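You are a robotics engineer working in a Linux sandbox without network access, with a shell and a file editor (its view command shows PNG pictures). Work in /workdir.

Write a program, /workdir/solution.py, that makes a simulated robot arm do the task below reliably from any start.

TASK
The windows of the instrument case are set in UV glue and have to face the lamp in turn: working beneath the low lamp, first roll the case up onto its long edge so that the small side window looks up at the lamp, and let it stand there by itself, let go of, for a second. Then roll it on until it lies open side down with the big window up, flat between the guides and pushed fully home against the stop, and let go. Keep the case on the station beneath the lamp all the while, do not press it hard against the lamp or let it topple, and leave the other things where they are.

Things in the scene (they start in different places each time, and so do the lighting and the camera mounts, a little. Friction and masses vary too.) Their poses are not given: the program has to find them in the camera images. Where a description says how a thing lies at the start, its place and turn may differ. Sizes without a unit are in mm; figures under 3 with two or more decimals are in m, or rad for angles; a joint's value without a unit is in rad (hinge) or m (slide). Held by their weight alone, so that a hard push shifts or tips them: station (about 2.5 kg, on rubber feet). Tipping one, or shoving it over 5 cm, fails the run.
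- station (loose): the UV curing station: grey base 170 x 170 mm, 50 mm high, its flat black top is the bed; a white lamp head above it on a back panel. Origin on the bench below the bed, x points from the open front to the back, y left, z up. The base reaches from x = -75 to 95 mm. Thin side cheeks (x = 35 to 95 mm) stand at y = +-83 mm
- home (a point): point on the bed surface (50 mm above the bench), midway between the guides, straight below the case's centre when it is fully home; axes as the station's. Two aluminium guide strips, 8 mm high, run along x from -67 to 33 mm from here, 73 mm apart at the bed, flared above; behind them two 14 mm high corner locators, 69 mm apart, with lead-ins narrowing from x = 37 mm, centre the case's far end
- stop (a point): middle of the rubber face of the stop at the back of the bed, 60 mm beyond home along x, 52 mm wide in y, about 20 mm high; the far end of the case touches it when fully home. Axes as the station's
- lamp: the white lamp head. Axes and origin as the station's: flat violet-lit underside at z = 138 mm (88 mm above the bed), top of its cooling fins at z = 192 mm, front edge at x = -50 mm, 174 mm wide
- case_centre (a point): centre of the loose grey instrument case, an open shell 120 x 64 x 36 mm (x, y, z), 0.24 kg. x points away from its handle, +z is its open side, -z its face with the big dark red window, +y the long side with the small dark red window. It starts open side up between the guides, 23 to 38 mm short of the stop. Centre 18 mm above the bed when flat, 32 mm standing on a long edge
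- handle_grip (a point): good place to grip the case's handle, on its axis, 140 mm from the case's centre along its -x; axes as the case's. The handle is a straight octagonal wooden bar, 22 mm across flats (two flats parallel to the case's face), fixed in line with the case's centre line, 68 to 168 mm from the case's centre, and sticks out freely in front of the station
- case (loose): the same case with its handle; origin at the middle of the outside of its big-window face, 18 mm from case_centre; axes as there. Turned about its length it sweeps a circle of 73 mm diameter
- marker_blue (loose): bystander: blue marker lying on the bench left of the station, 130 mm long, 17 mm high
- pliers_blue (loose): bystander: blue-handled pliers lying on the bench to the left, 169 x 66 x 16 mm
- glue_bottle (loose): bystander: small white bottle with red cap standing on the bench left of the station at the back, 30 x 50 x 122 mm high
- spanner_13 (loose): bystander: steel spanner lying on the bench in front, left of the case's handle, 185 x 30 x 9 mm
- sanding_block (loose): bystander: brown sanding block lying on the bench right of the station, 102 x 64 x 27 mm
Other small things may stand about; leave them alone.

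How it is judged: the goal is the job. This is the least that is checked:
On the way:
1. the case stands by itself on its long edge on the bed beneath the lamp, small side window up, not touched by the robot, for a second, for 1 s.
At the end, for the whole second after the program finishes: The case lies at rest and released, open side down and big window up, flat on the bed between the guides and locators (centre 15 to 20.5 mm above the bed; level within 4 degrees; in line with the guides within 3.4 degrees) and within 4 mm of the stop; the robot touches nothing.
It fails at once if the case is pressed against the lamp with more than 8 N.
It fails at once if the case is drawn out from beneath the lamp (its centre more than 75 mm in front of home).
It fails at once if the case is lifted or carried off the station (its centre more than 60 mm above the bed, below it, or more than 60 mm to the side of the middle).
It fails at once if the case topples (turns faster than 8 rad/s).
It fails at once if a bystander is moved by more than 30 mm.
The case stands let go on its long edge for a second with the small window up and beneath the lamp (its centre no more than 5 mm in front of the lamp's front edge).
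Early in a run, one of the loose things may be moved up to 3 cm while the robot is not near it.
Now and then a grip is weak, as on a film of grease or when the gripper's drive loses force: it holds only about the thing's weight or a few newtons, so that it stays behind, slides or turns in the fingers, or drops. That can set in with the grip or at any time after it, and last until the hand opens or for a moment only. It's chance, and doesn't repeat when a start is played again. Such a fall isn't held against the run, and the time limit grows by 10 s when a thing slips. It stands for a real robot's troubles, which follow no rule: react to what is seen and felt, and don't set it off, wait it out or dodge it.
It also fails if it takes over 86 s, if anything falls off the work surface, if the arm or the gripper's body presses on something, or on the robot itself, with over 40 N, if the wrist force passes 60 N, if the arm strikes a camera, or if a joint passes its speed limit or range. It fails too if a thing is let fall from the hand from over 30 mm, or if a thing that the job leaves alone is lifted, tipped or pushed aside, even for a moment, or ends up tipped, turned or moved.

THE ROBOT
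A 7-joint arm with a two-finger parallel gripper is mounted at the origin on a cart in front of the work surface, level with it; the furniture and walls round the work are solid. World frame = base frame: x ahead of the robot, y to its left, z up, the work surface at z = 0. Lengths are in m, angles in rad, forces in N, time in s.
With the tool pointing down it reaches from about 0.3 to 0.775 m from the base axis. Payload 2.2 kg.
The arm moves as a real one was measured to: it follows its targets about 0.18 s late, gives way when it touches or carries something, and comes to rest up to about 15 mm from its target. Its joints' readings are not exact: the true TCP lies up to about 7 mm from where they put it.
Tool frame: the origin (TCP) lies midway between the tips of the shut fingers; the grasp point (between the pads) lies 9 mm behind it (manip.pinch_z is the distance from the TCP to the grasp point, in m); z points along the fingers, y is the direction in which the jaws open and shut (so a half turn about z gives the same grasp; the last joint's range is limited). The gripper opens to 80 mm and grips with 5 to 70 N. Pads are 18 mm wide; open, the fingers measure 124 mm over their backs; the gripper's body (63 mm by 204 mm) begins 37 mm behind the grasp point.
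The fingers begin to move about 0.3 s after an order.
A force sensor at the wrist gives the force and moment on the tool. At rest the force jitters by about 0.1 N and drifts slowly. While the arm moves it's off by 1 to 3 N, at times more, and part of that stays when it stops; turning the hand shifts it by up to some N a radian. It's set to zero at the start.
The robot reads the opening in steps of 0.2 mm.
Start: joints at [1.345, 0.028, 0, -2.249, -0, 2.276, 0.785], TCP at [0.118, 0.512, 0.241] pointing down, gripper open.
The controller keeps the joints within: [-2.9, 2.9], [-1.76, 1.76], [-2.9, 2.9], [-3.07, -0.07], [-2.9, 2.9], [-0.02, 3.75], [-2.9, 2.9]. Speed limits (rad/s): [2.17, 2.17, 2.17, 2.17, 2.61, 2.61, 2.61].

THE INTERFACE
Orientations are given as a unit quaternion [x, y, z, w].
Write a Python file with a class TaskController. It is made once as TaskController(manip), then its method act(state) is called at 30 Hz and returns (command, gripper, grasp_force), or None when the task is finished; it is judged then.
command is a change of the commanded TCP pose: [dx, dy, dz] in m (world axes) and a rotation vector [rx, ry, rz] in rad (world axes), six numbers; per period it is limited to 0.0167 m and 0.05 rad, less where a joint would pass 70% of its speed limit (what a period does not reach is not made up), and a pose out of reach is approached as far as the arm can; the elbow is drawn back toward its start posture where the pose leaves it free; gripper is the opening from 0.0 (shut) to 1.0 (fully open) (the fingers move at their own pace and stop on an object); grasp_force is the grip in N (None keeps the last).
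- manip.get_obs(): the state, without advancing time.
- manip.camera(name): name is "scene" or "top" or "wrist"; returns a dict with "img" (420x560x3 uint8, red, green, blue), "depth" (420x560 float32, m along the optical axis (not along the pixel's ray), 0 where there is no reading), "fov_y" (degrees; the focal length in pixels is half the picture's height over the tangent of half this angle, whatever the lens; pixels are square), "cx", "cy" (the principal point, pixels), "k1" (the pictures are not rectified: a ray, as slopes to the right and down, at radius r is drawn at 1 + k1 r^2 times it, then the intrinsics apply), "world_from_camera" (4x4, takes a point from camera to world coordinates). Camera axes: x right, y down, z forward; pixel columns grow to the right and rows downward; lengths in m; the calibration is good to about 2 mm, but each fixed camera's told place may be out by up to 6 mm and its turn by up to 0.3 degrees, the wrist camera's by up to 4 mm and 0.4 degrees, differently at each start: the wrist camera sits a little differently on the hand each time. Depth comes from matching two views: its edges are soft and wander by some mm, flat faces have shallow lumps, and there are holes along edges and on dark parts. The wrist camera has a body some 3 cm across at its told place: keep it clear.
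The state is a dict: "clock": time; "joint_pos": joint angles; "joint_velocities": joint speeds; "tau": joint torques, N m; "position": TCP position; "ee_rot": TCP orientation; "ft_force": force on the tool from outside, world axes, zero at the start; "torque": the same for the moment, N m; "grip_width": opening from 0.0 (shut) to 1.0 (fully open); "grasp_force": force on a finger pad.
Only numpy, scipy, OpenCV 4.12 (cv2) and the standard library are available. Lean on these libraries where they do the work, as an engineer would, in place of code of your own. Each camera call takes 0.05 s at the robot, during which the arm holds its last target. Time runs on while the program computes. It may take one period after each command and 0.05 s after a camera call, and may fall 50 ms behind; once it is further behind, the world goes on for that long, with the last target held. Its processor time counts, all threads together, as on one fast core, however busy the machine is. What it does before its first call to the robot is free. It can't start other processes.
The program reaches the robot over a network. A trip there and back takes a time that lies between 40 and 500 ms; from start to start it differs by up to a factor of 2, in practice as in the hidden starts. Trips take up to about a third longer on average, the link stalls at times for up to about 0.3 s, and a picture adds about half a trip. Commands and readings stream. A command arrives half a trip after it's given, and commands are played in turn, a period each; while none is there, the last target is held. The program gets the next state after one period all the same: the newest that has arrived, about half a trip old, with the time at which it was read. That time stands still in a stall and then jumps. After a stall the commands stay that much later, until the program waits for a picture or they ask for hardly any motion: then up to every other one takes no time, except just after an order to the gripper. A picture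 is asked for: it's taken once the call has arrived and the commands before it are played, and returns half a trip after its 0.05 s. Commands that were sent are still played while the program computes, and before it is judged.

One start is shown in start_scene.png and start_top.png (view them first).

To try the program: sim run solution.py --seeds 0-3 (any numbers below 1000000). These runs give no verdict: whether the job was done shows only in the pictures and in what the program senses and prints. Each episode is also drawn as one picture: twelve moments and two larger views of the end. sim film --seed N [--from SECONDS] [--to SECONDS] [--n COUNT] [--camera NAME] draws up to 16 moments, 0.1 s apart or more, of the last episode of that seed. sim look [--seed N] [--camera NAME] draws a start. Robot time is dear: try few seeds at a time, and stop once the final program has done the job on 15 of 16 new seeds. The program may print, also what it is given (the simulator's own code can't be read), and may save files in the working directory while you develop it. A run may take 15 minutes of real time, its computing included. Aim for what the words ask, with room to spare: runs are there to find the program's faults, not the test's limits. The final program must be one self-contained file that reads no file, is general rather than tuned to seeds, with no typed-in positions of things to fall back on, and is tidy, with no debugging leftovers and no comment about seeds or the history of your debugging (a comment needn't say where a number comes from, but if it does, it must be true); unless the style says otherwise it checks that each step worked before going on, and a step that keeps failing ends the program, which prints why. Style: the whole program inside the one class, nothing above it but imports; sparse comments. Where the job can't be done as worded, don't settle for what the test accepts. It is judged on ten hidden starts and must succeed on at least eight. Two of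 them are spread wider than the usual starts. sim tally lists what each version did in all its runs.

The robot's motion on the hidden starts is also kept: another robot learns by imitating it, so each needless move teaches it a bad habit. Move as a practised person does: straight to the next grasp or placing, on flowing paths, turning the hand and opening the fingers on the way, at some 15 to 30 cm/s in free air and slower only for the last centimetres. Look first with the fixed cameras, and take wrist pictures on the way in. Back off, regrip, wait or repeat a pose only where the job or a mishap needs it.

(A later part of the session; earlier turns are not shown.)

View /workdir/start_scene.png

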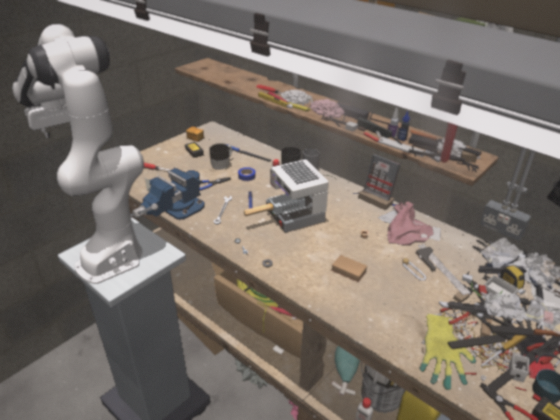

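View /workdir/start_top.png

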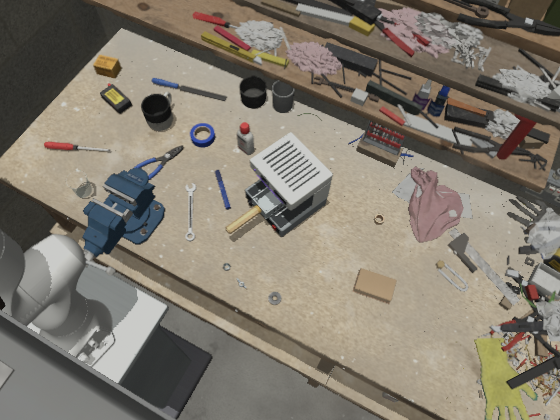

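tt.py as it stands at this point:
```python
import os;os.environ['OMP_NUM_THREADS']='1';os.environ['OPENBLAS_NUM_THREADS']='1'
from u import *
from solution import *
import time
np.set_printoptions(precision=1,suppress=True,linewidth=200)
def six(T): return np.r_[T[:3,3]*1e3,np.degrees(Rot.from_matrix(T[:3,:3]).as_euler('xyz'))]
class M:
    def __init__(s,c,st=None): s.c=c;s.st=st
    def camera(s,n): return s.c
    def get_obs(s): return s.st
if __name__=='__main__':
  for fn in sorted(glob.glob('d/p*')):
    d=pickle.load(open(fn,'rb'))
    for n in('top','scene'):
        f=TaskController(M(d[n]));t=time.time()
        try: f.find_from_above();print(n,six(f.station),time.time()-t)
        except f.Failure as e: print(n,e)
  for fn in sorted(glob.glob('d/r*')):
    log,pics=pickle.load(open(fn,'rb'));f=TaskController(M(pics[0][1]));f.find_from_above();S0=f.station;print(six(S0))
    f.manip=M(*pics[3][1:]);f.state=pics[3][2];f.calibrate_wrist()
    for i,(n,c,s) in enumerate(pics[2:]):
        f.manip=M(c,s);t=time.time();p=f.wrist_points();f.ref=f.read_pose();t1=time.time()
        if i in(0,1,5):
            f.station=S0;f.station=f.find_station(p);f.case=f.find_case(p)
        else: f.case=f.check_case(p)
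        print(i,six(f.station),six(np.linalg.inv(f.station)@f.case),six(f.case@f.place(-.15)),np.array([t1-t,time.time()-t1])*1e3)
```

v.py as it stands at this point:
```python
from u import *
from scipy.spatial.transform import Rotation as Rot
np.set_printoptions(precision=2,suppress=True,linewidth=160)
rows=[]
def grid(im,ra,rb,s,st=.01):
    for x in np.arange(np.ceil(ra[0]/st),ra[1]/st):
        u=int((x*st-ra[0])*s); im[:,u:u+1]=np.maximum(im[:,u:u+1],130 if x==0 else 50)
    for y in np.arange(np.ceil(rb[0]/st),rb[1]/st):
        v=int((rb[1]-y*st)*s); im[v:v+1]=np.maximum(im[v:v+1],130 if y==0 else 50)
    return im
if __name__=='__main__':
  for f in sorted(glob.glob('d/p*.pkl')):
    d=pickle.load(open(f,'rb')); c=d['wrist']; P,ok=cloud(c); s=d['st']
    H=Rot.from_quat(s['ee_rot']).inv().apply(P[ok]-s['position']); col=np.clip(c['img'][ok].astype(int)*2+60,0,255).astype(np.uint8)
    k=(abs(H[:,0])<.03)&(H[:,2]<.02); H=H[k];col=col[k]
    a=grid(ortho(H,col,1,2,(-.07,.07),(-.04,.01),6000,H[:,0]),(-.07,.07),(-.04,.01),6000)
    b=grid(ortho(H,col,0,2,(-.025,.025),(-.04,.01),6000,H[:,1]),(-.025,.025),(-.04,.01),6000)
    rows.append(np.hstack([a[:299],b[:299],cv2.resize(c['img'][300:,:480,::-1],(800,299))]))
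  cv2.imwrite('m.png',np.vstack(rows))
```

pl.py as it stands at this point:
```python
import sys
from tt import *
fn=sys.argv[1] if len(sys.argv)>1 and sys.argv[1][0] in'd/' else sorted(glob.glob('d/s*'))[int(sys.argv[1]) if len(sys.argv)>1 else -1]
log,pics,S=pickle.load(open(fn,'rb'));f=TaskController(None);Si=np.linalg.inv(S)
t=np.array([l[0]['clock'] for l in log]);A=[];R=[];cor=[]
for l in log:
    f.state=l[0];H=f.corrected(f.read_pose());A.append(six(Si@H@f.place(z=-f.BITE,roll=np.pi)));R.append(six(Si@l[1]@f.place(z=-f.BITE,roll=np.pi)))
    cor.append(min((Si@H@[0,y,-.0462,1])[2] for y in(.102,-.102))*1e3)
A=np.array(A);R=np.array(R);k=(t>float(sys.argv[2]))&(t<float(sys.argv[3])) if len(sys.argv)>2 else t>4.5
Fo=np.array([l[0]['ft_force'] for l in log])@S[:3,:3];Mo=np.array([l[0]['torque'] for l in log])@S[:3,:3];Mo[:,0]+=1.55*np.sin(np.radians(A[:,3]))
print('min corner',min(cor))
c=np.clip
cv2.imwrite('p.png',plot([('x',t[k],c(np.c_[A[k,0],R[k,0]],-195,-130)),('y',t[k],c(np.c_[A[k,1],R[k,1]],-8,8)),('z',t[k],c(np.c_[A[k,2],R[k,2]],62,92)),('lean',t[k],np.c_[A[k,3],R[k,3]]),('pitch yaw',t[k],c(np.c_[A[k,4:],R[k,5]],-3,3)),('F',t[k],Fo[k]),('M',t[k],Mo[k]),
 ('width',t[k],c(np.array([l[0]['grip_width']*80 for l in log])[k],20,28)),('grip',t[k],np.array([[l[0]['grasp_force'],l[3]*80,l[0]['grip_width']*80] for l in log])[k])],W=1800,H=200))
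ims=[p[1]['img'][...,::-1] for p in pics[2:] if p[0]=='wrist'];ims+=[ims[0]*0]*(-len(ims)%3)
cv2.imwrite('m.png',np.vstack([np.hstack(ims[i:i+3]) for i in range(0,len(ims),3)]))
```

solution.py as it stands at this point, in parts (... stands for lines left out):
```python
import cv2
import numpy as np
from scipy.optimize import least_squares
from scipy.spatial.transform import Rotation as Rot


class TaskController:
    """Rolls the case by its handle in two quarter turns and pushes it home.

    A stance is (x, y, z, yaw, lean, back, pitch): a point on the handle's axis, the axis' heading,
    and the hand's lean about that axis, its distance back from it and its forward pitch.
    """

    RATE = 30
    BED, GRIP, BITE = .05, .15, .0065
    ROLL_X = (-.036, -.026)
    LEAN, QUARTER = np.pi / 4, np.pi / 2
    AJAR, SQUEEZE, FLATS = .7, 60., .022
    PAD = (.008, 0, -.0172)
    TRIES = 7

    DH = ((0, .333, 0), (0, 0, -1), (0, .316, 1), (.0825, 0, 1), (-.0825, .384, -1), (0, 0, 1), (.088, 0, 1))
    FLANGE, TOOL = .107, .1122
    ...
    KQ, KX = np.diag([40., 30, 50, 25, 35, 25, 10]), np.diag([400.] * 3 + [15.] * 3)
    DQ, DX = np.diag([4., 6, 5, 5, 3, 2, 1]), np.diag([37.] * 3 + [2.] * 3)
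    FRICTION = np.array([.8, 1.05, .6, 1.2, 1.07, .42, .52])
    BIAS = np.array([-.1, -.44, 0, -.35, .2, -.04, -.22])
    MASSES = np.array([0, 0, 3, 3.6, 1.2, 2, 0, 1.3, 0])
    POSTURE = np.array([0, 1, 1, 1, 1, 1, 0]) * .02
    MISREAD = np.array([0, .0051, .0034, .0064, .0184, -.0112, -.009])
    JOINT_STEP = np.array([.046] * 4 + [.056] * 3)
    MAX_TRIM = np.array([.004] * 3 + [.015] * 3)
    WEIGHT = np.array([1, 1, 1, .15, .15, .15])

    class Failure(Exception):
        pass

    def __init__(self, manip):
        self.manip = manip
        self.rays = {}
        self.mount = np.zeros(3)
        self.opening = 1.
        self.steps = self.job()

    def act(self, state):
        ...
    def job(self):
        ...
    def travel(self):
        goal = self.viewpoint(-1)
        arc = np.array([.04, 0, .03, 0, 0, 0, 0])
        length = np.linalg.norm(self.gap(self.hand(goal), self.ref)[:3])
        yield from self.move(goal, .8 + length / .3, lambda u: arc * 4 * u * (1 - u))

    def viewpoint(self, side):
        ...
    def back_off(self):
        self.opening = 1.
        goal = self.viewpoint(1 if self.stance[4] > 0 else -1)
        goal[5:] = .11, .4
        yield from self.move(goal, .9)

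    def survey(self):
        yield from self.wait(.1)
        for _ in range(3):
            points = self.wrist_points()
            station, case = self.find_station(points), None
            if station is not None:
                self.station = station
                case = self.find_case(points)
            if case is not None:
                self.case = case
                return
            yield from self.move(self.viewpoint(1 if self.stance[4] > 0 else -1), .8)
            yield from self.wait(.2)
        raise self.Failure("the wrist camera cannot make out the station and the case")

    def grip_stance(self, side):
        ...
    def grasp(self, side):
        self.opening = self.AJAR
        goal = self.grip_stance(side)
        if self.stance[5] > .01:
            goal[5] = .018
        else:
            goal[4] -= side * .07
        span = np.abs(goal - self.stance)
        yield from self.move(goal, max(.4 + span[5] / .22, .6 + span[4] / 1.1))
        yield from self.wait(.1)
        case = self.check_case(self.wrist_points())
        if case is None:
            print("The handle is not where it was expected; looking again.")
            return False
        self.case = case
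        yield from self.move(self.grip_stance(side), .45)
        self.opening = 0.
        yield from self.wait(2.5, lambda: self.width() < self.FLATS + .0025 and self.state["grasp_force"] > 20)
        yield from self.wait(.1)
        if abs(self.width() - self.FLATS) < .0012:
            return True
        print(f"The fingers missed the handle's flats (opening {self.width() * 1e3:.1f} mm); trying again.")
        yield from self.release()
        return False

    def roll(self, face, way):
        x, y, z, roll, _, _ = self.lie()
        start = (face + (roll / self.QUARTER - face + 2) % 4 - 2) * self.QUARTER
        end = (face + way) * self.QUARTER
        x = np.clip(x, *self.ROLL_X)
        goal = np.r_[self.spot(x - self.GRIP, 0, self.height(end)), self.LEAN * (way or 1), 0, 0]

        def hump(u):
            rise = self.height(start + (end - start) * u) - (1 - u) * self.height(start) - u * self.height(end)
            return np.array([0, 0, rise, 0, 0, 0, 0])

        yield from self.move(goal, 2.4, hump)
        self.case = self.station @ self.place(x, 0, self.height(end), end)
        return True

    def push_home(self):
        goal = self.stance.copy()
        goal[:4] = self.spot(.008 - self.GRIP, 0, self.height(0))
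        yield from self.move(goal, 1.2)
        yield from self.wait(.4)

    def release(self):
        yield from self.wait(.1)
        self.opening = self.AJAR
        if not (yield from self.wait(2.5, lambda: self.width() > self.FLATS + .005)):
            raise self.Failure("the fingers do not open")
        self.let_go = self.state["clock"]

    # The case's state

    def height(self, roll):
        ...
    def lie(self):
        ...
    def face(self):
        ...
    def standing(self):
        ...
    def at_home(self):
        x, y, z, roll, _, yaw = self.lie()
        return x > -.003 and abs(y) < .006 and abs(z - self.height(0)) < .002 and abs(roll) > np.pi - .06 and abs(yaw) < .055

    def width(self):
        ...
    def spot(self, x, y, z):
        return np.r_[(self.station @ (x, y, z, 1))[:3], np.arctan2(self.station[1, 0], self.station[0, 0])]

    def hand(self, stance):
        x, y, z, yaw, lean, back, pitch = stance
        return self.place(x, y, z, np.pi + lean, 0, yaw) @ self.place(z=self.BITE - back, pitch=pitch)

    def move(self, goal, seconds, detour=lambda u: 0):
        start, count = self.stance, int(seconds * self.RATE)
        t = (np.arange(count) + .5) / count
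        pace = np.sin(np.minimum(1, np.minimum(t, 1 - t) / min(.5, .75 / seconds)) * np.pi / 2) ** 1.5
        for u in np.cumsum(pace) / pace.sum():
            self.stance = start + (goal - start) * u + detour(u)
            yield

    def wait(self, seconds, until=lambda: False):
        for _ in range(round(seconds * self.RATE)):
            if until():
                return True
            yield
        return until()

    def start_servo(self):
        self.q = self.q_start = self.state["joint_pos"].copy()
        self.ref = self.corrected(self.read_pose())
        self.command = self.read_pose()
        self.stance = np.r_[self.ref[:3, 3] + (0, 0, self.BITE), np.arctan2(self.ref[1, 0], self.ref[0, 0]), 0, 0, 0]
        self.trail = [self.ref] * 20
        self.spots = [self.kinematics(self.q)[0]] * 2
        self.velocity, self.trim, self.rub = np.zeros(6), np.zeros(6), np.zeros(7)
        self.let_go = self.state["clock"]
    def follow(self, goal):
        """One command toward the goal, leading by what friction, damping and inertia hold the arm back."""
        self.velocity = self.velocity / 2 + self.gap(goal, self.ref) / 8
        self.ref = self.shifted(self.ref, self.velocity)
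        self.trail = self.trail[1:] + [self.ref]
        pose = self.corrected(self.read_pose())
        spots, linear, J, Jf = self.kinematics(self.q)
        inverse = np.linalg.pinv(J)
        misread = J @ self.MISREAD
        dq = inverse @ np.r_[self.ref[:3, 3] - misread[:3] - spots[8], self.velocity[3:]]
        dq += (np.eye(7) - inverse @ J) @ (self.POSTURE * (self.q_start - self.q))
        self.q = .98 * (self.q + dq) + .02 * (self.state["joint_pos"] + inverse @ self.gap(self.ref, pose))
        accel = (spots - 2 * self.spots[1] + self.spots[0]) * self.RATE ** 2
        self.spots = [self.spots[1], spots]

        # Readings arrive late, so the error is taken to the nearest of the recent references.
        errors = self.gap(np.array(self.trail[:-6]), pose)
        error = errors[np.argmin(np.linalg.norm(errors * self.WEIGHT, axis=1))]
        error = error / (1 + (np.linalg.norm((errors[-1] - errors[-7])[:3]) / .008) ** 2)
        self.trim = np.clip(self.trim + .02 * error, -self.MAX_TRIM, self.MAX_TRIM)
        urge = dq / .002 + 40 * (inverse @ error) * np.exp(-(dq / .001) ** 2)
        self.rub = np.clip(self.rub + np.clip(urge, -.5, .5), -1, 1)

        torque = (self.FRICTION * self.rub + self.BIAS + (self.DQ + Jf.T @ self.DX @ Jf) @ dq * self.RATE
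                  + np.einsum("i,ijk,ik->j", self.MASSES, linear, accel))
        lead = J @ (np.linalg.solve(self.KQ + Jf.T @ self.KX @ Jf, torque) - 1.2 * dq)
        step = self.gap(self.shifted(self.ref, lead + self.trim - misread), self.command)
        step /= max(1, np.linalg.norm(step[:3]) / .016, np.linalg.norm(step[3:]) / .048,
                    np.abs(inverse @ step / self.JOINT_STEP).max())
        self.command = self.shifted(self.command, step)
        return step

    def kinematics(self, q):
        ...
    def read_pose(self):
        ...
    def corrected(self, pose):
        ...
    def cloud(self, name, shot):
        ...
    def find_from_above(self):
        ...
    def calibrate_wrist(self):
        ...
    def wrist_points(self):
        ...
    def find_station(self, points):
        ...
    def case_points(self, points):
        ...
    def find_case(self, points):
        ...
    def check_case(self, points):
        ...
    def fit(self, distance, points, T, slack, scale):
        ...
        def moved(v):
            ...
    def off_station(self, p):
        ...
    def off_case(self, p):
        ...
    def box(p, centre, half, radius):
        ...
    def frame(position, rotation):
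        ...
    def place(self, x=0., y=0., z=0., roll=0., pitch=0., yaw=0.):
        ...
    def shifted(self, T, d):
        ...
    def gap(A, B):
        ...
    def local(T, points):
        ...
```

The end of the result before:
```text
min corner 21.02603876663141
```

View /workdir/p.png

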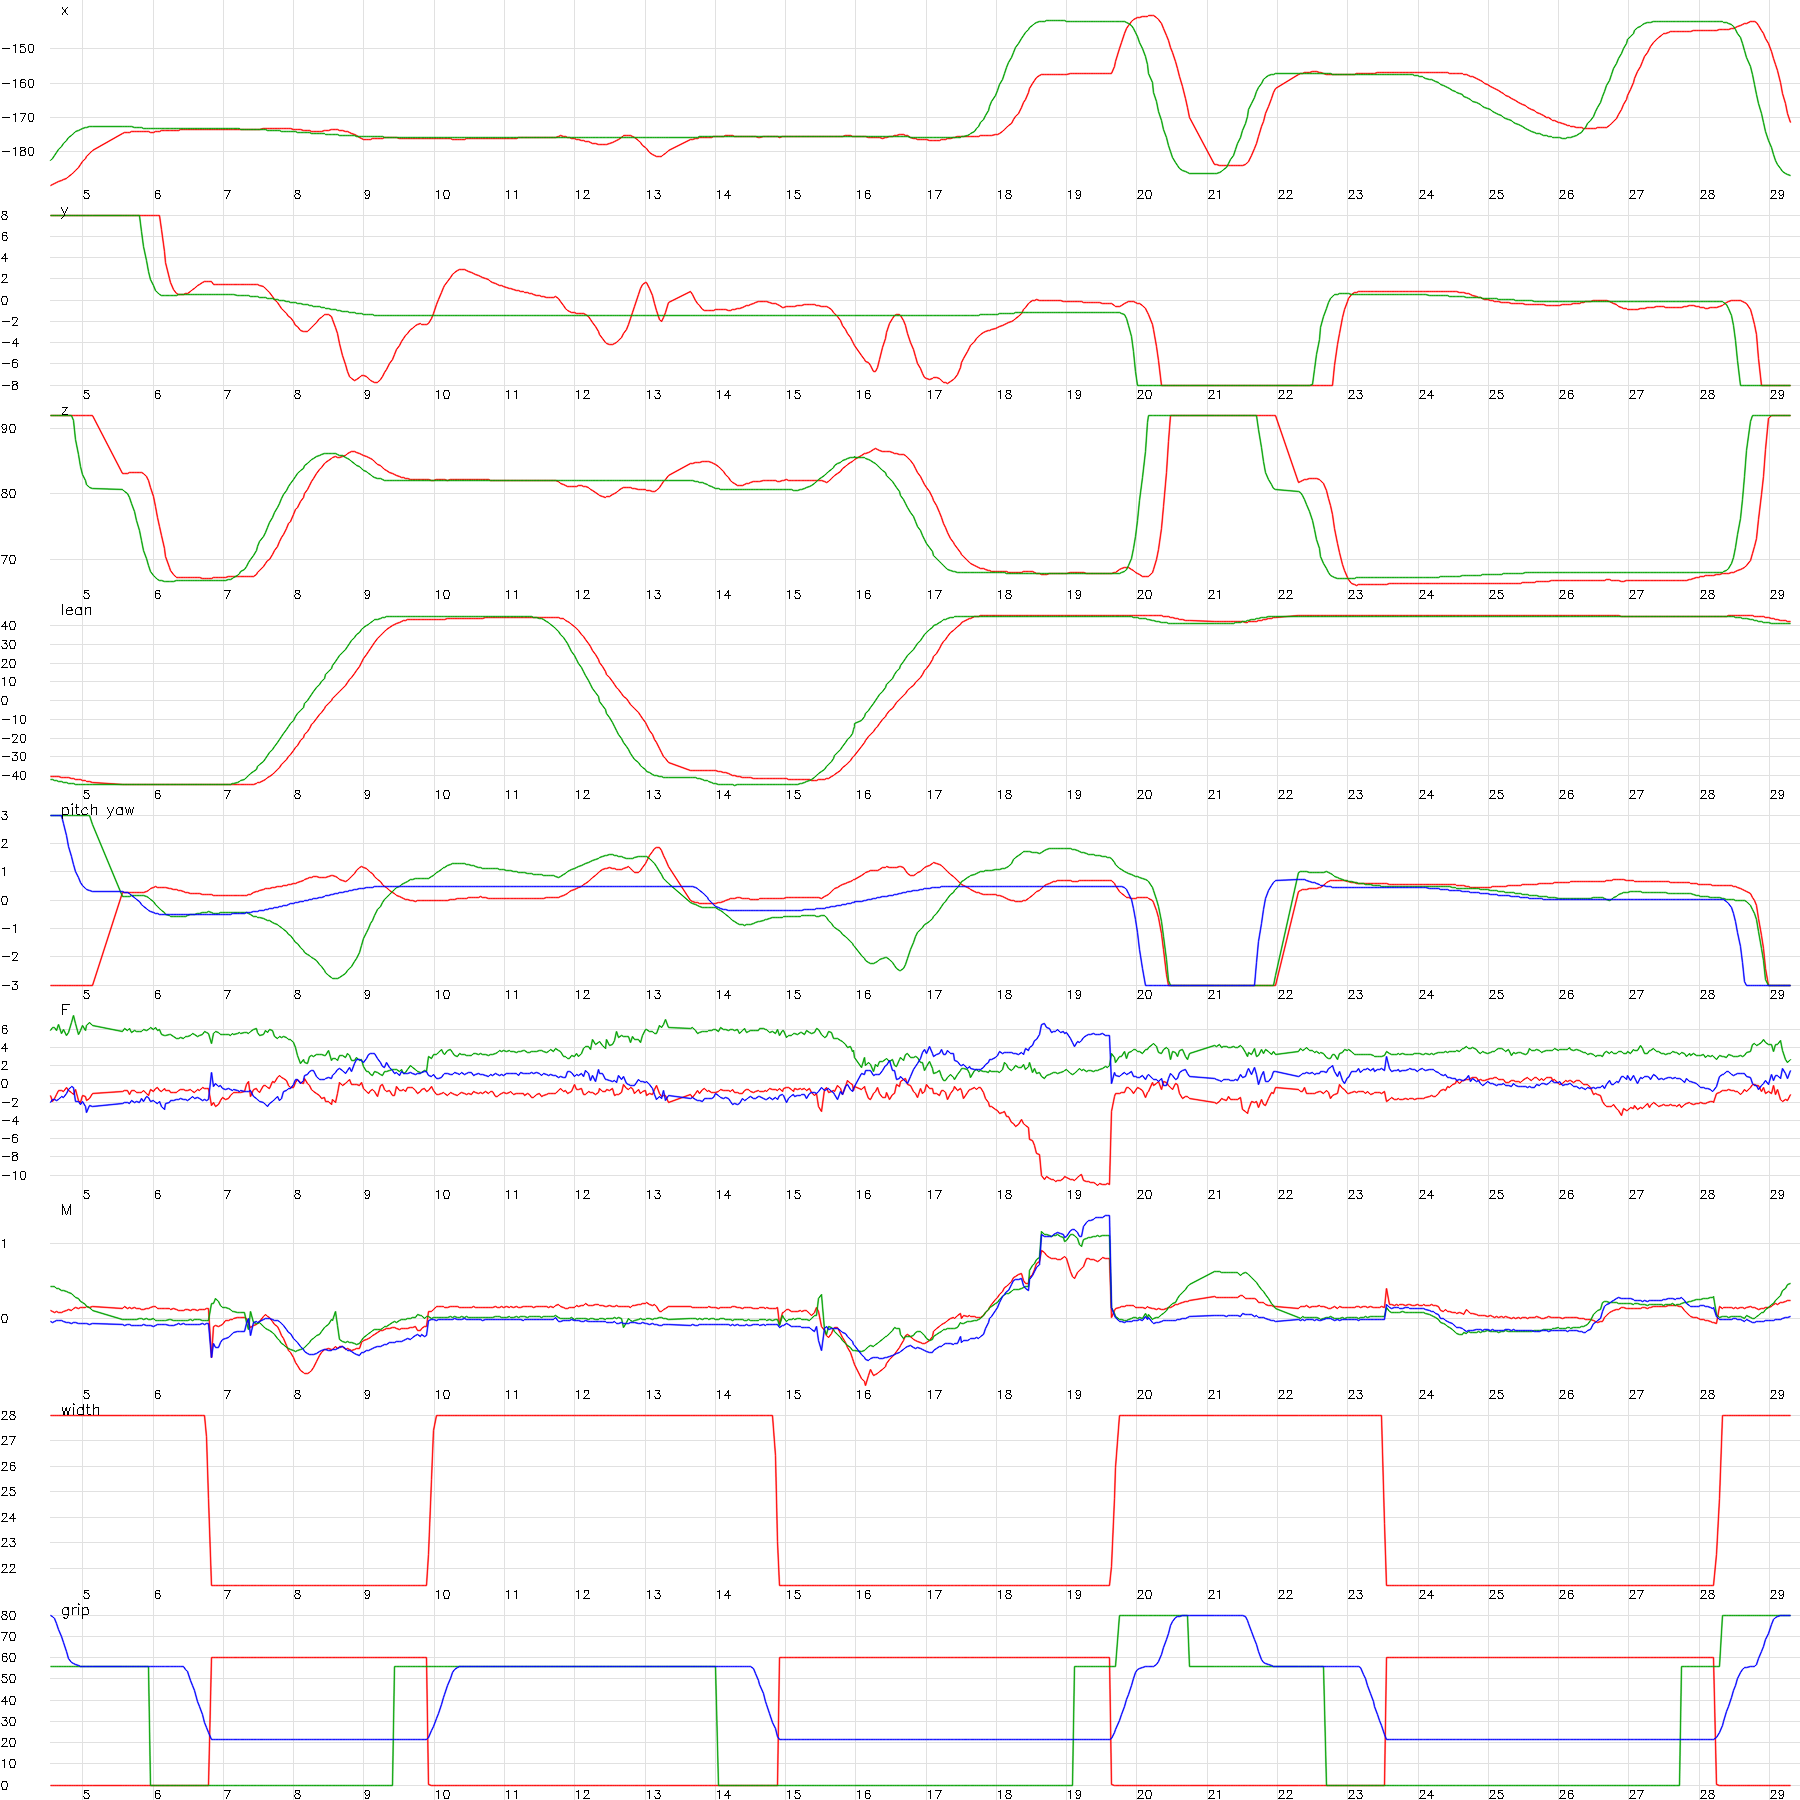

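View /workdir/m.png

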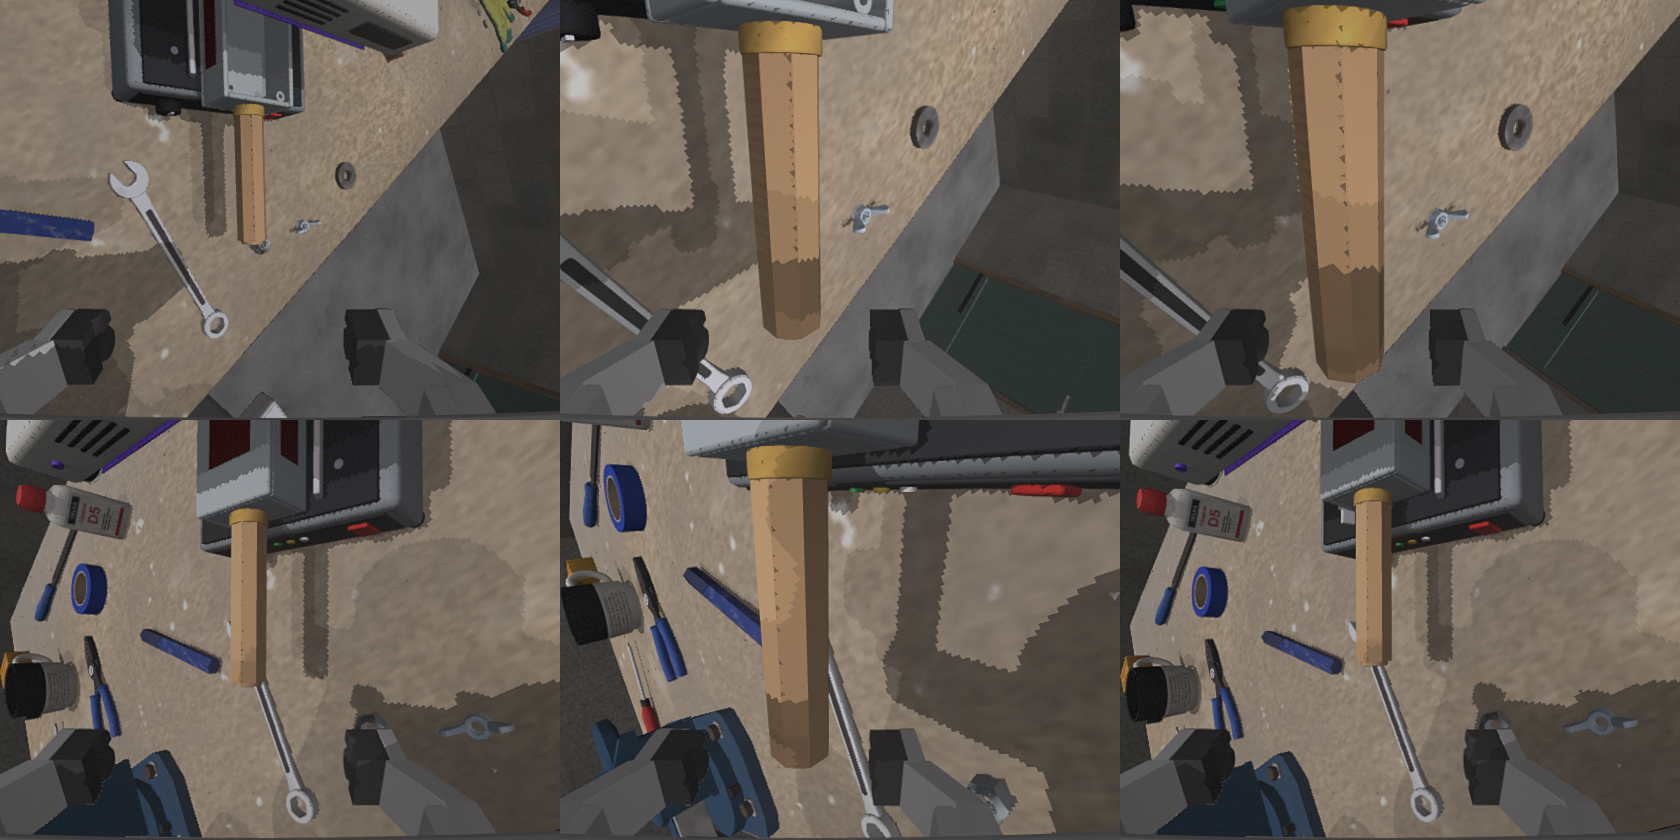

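```bash
cd /workdir; cat > v4.py <<'E'
from tt import *
from v import grid
log,pics,S=pickle.load(open(sorted(glob.glob('d/s*'))[-1],'rb'))
f=TaskController(M(*pics[0][1:3]));f.state=pics[0][2];f.calibrate_wrist()
rows=[]
for i in (2,len(pics)-1):
    f.manip=M(*pics[i][1:3]);c=pics[i][1];f.state=pics[i][2]
    read=c['world_from_camera']@f.camera_to_hand;p,ok=f.cloud('wrist',c)
    P=f.local(S,f.local(np.linalg.inv(f.corrected(read)),f.local(read,p[ok])+f.mount));col=np.clip(c['img'][ok][:,::-1].astype(int)*1.3+50,0,255).astype(np.uint8)
    k=(abs(P[:,1])<.11)&(P[:,0]>-.1)&(P[:,0]<.1)&(P[:,2]>.008);P=P[k];col=col[k];s=4000
    rx,ry,rz=(-.1,.03),(-.1,.1),(0,.2)
    rows.append(np.hstack([grid(ortho(P,col,0,1,rx,ry,s,-P[:,2]),rx,ry,s),grid(ortho(P,col,0,2,rx,rz,s,-P[:,1]),rx,rz,s),grid(ortho(P,col,1,2,ry,rz,s,-P[:,0]),ry,rz,s)]))
cv2.imwrite('m.png',np.vstack(rows))
t=[l[0]['clock'] for l in log];cv2.imwrite('p.png',plot([('v',t,[l[0]['joint_velocities'] for l in log]),('q',t,[l[0]['joint_pos'] for l in log])],H=400))
E
python3 v4.py
```

View /workdir/m.png

View /workdir/p.png

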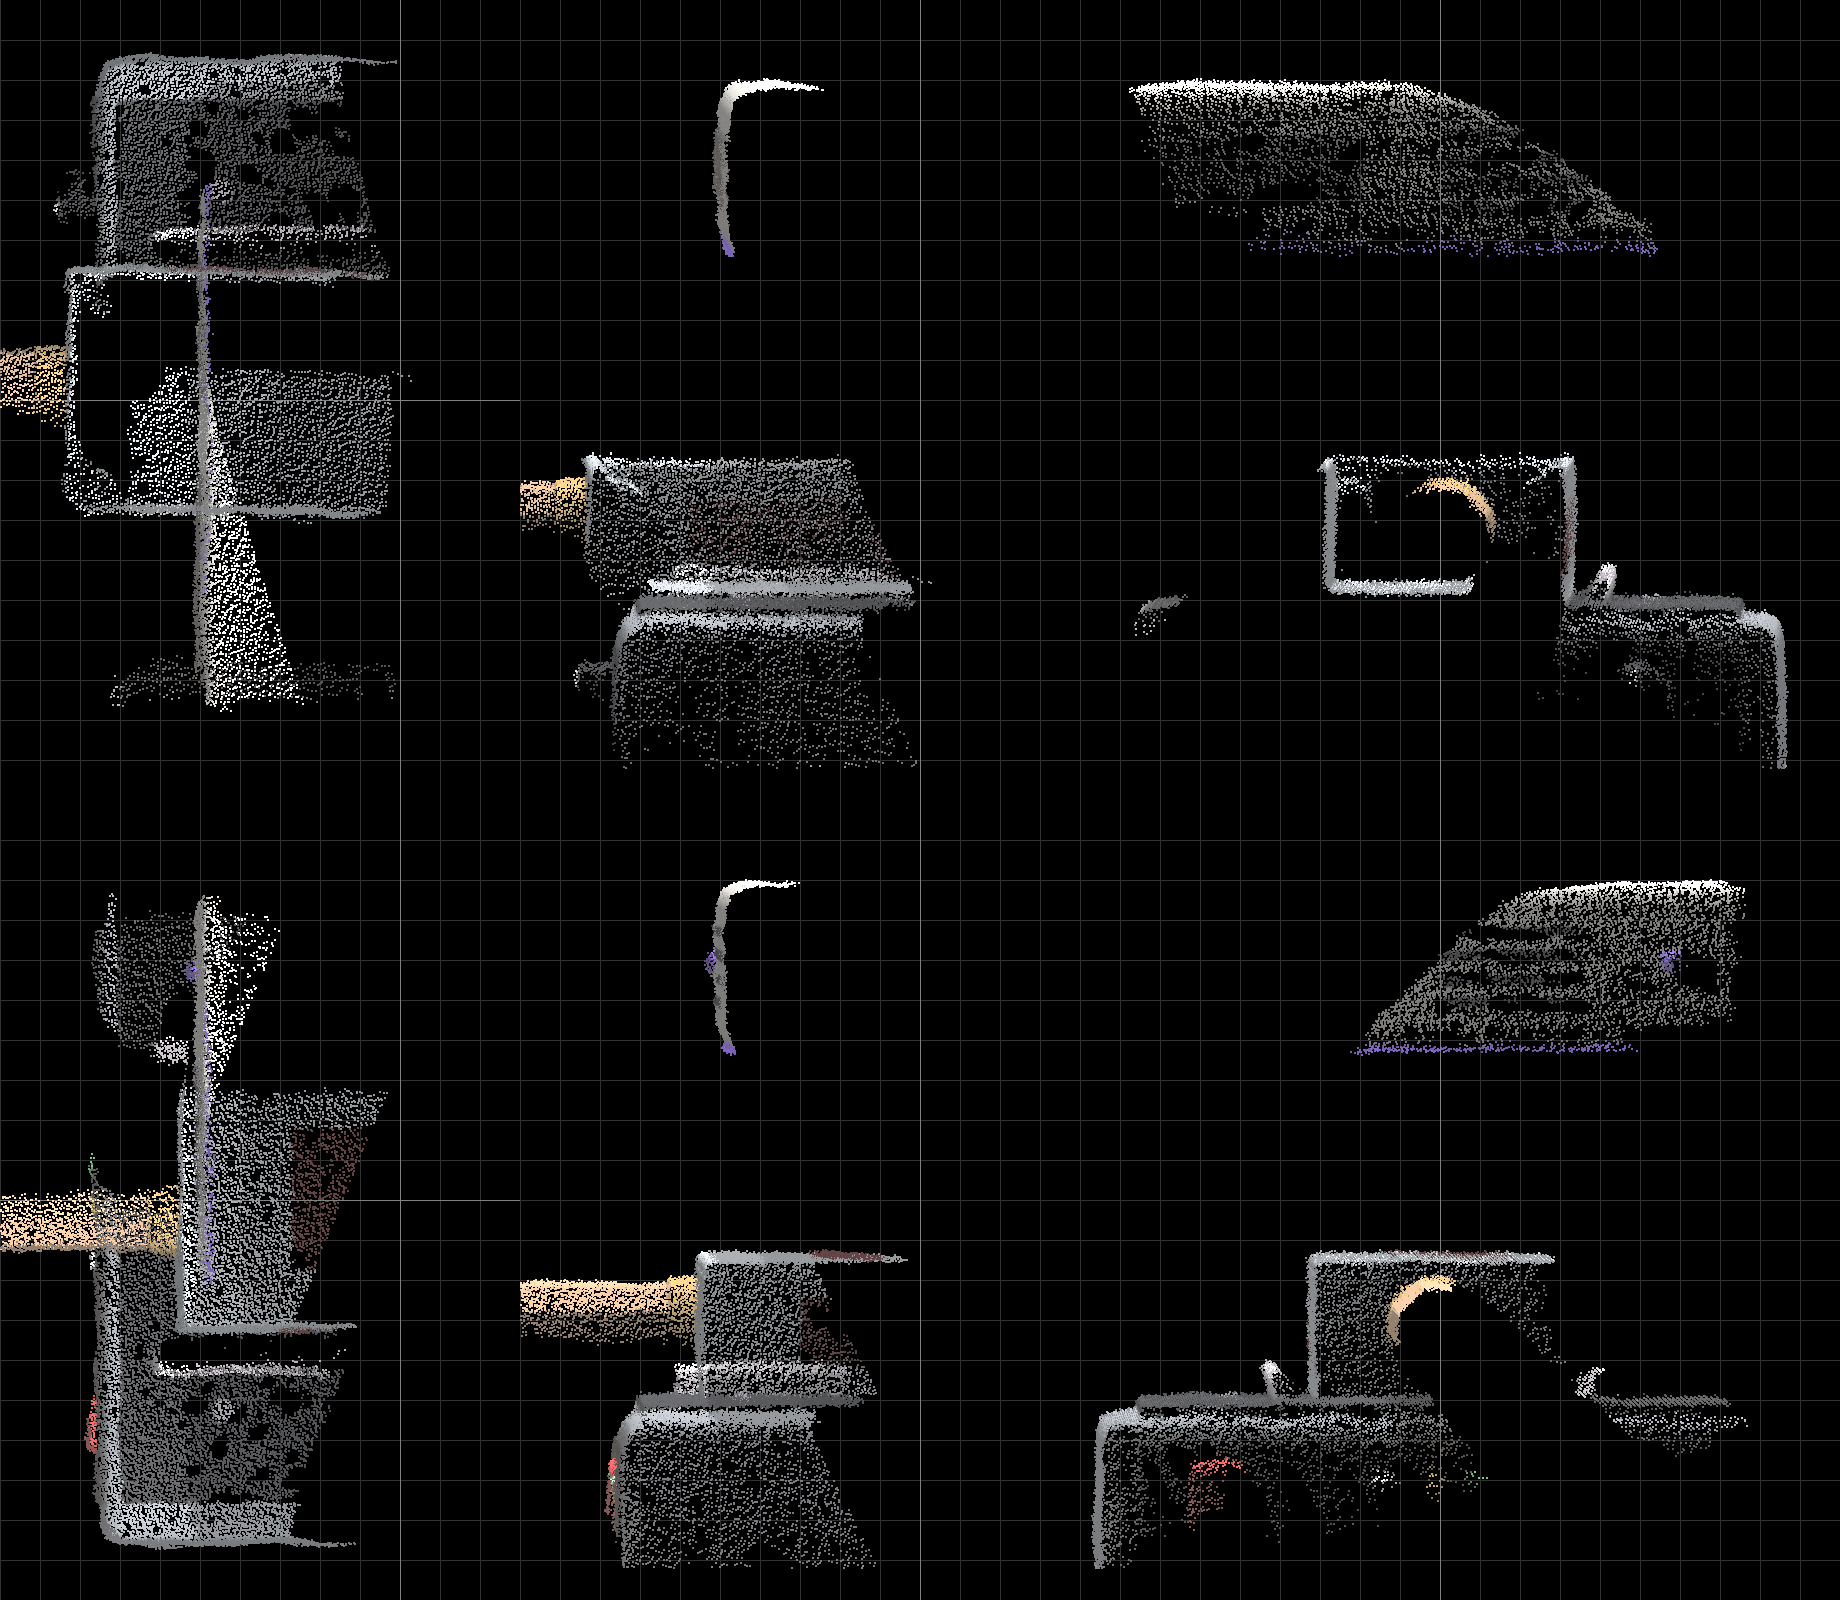

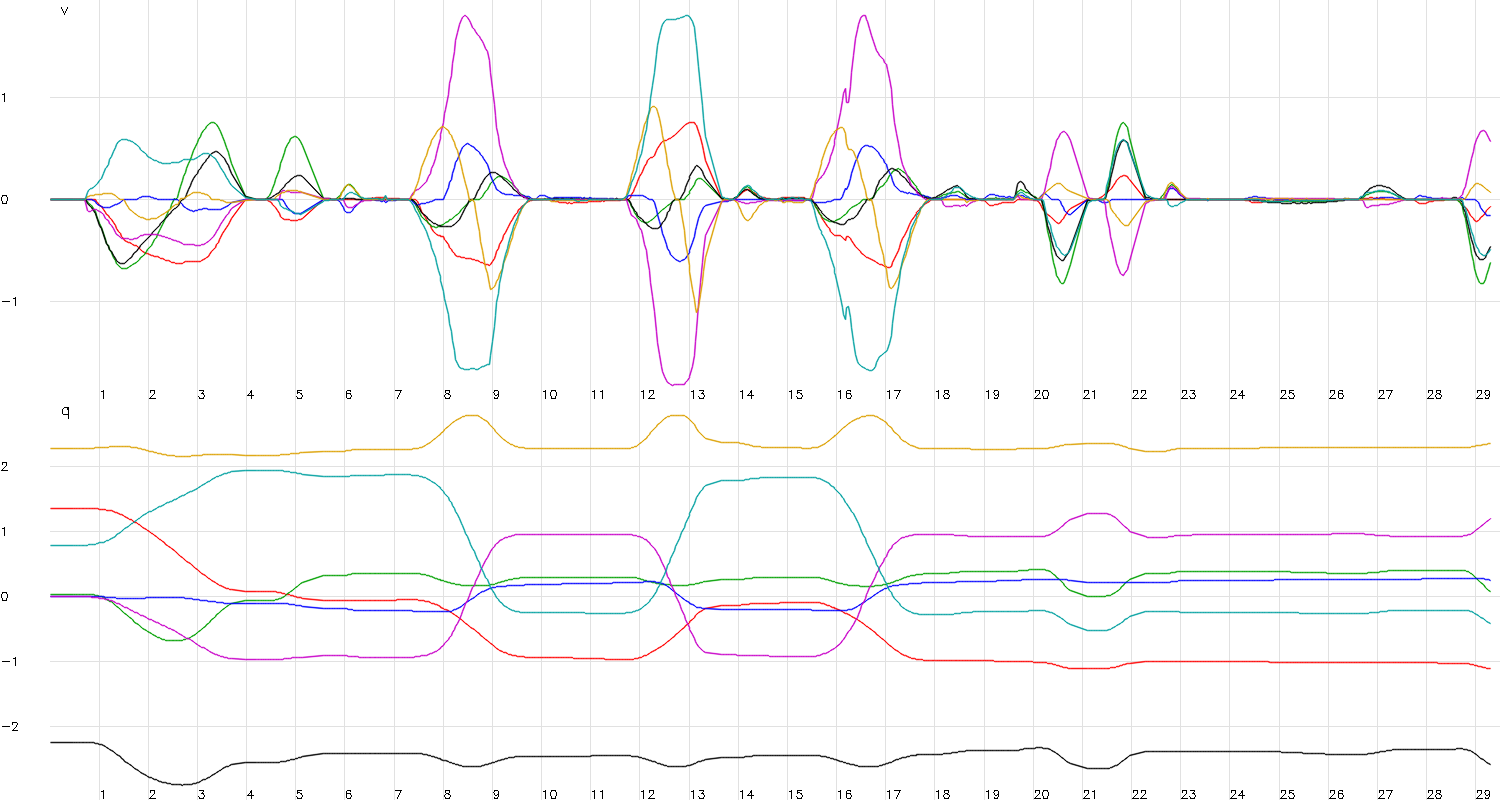

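```bash
cd /workdir; python3 - <<'E'
s=open('solution.py').read()
def rep(a,b):
    global s
    assert a in s,a
    s=s.replace(a,b)
def block(a,b,new):
    global s
    i=s.index(a);j=s.index(b,i);s=s[:i]+new+s[j:]
rep("    BED, GRIP, BITE = .05, .15, .0065\n    ROLL_X = (-.036, -.026)","    BED, HOME, GRIP, BITE = .05, .007, .15, .0065\n    ROLL_X = (-.036, -.022)\n    CASE_WEIGHT, LIFT = 2.35, .003")
rep("    JOINT_STEP = np.array([.046] * 4 + [.056] * 3)\n    MAX_TRIM = np.array([.004] * 3 + [.015] * 3)","    JOINT_SPEED = np.array([2.17] * 4 + [2.61] * 3)\n    MAX_TRIM = np.array([.012] * 3 + [.06] * 3)")
rep("np.abs(inverse @ step / self.JOINT_STEP).max()","np.abs(inverse @ step / self.JOINT_SPEED).max() * self.RATE / .64")
rep("arc = np.array([.04, 0,","arc = np.array([.08, 0,")
rep("        self.opening = 1.\n        self.steps","        self.opening = 1.\n        self.carry = self.push = 0.\n        self.steps")
block("        def hump(u):","    def release",'''        def hump(u):
            rise = self.height(start + (end - start) * u) - (1 - u) * self.height(start) - u * self.height(end)
            return np.array([0, 0, rise + self.LIFT * min(1, 10 * u, 10 - 10 * u), 0, 0, 0, 0])

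        for u in self.move(goal, 2.2 if way else .8, hump):
            self.carry = min(1, 30 * u, .4 + 12 * (1 - u))
            yield
        self.case = self.station @ self.place(x, 0, self.height(end), end)
        return True

    def push_home(self):
        goal = self.stance.copy()
        goal[:4] = self.spot(self.HOME + .002 - self.GRIP, 0, self.height(0))
        for u in self.move(goal, 1.1):
            self.push = min(1, 10 * u) + 4 * max(0, 5 * u - 4)
            yield
        yield from self.wait(.7)

''')
rep("        yield from self.wait(.1)\n        self.opening = self.AJAR\n        if not","        self.carry = self.push = 0.\n        yield from self.wait(.1)\n        self.opening = self.AJAR\n        if not")
rep("return x > -.003 and","return x > self.HOME - .003 and")
block("    def move(","    def wait",'''    def move(self, goal, seconds, detour=lambda u: 0):
        """Eases along a stance path, more slowly where a joint would turn too fast; yields the progress."""
        start, q = self.stance, self.q
        marks = np.linspace(0, 1, 17)
        poses = [self.hand(start + (goal - start) * u + detour(u)) for u in marks]
        need = []
        for before, after in zip(poses, poses[1:]):
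            dq = np.linalg.pinv(self.kinematics(q)[2]) @ self.gap(after, before)
            q = q + dq
            need.append(np.abs(dq / self.JOINT_SPEED).max() / .52)
        ramp = min(.7, seconds / 2)
        times = np.r_[0, np.cumsum((np.array(need) ** 4 + ((seconds - ramp) / len(need)) ** 4) ** .25)]
        t = np.arange(.5 / self.RATE, times[-1] + ramp, 1 / self.RATE)
        pace = 1 - np.cos(np.pi * np.minimum(1, np.minimum(t, t[::-1]) / ramp))
        for u in PchipInterpolator(times / times[-1], marks)(np.cumsum(pace) / pace.sum()):
            self.stance = start + (goal - start) * u + detour(u)
            yield u

''')
rep("from scipy.optimize","from scipy.interpolate import PchipInterpolator\nfrom scipy.optimize")
rep("        self.trim = np.clip(","        if self.opening == 0 or self.width() < self.FLATS + .004:\n            error[:] = 0\n        self.trim = np.clip(")
rep("        torque = (self.FRICTION","        along = self.ref[:3, 0]\n        force = np.array([0, 0, self.carry * self.CASE_WEIGHT]) + self.push * along\n        wrench = np.r_[force, np.cross(.14 * along - self.BITE * self.ref[:3, 2], force)]\n        torque = (J.T @ wrench + self.FRICTION")
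open('solution.py','w').write(s)
E
cat solution.py tail.py > dev.py; sim run dev.py --seeds 4-5; python3 pl.py -2
```

View /workdir/p.png

```text
seed 4: ran (24.52 s, 0.05 s of it while the program computed)
  peaks (forces smoothed over 0.04 s; joint_speed as a share of its limit): {'wrist_N': 7.02, 'joint_speed': 0.56}
  printed:
    4.2 survey dS [ 7.4 13.5  1.7  0.1 -0.   3.4] S [ 520.9 -307.5    1.7    0.1   -0.   -31.4] C [-23.    2.6  67.1   1.2   0.4   0. ]
    5.7 check [-23.6  -0.6  66.8   0.3  -0.   -0.9]
    15.0 check [-23.9  -6.1  81.2  90.5  -0.2  -1.5]
    23.1 survey dS [ 0.8 -0.2  1.  -0.1 -0.3 -0.3] S [ 521.4 -308.     2.7    0.    -0.3  -31.7] C [  5.    0.7  67.6 179.8   0.1   0.3]
    Done: the case stood on its edge and now lies home, big window up.
    /workdir/d/s1799219021814.pkl
seed 5: ran (23.93 s, 0.1 s of it while the program computed)
  peaks (forces smoothed over 0.04 s; joint_speed as a share of its limit): {'wrist_N': 7.7, 'joint_speed': 0.52}
  printed:
    4.1 survey dS [ 3.2  6.5  1.8  0.1 -0.3  2.7] S [ 571.8 -285.3    1.8    0.1   -0.3  -28.3] C [-33.1   1.1  67.4   0.3   0.4  -0.5]
    5.6 check [-32.4  -0.2  68.4   1.   -0.3  -1. ]
    14.6 check [-33.   -6.1  82.2  89.8  -0.2  -1.4]
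    22.5 survey dS [-0.2 -0.4 -0.5  0.1  0.2 -0.6] S [ 571.4 -285.5    1.3    0.1   -0.1  -28.8] C [  5.4   0.6  68.5 179.7  -0.2   0.5]
    Done: the case stood on its edge and now lies home, big window up.
    /workdir/d/s1799219020697.pkl
seed 4 drawn, picture: /workdir/pics/film_12_4.png
seed 5 drawn, picture: /workdir/pics/film_12_5.png
2 run
min corner 24.408538535792243
```

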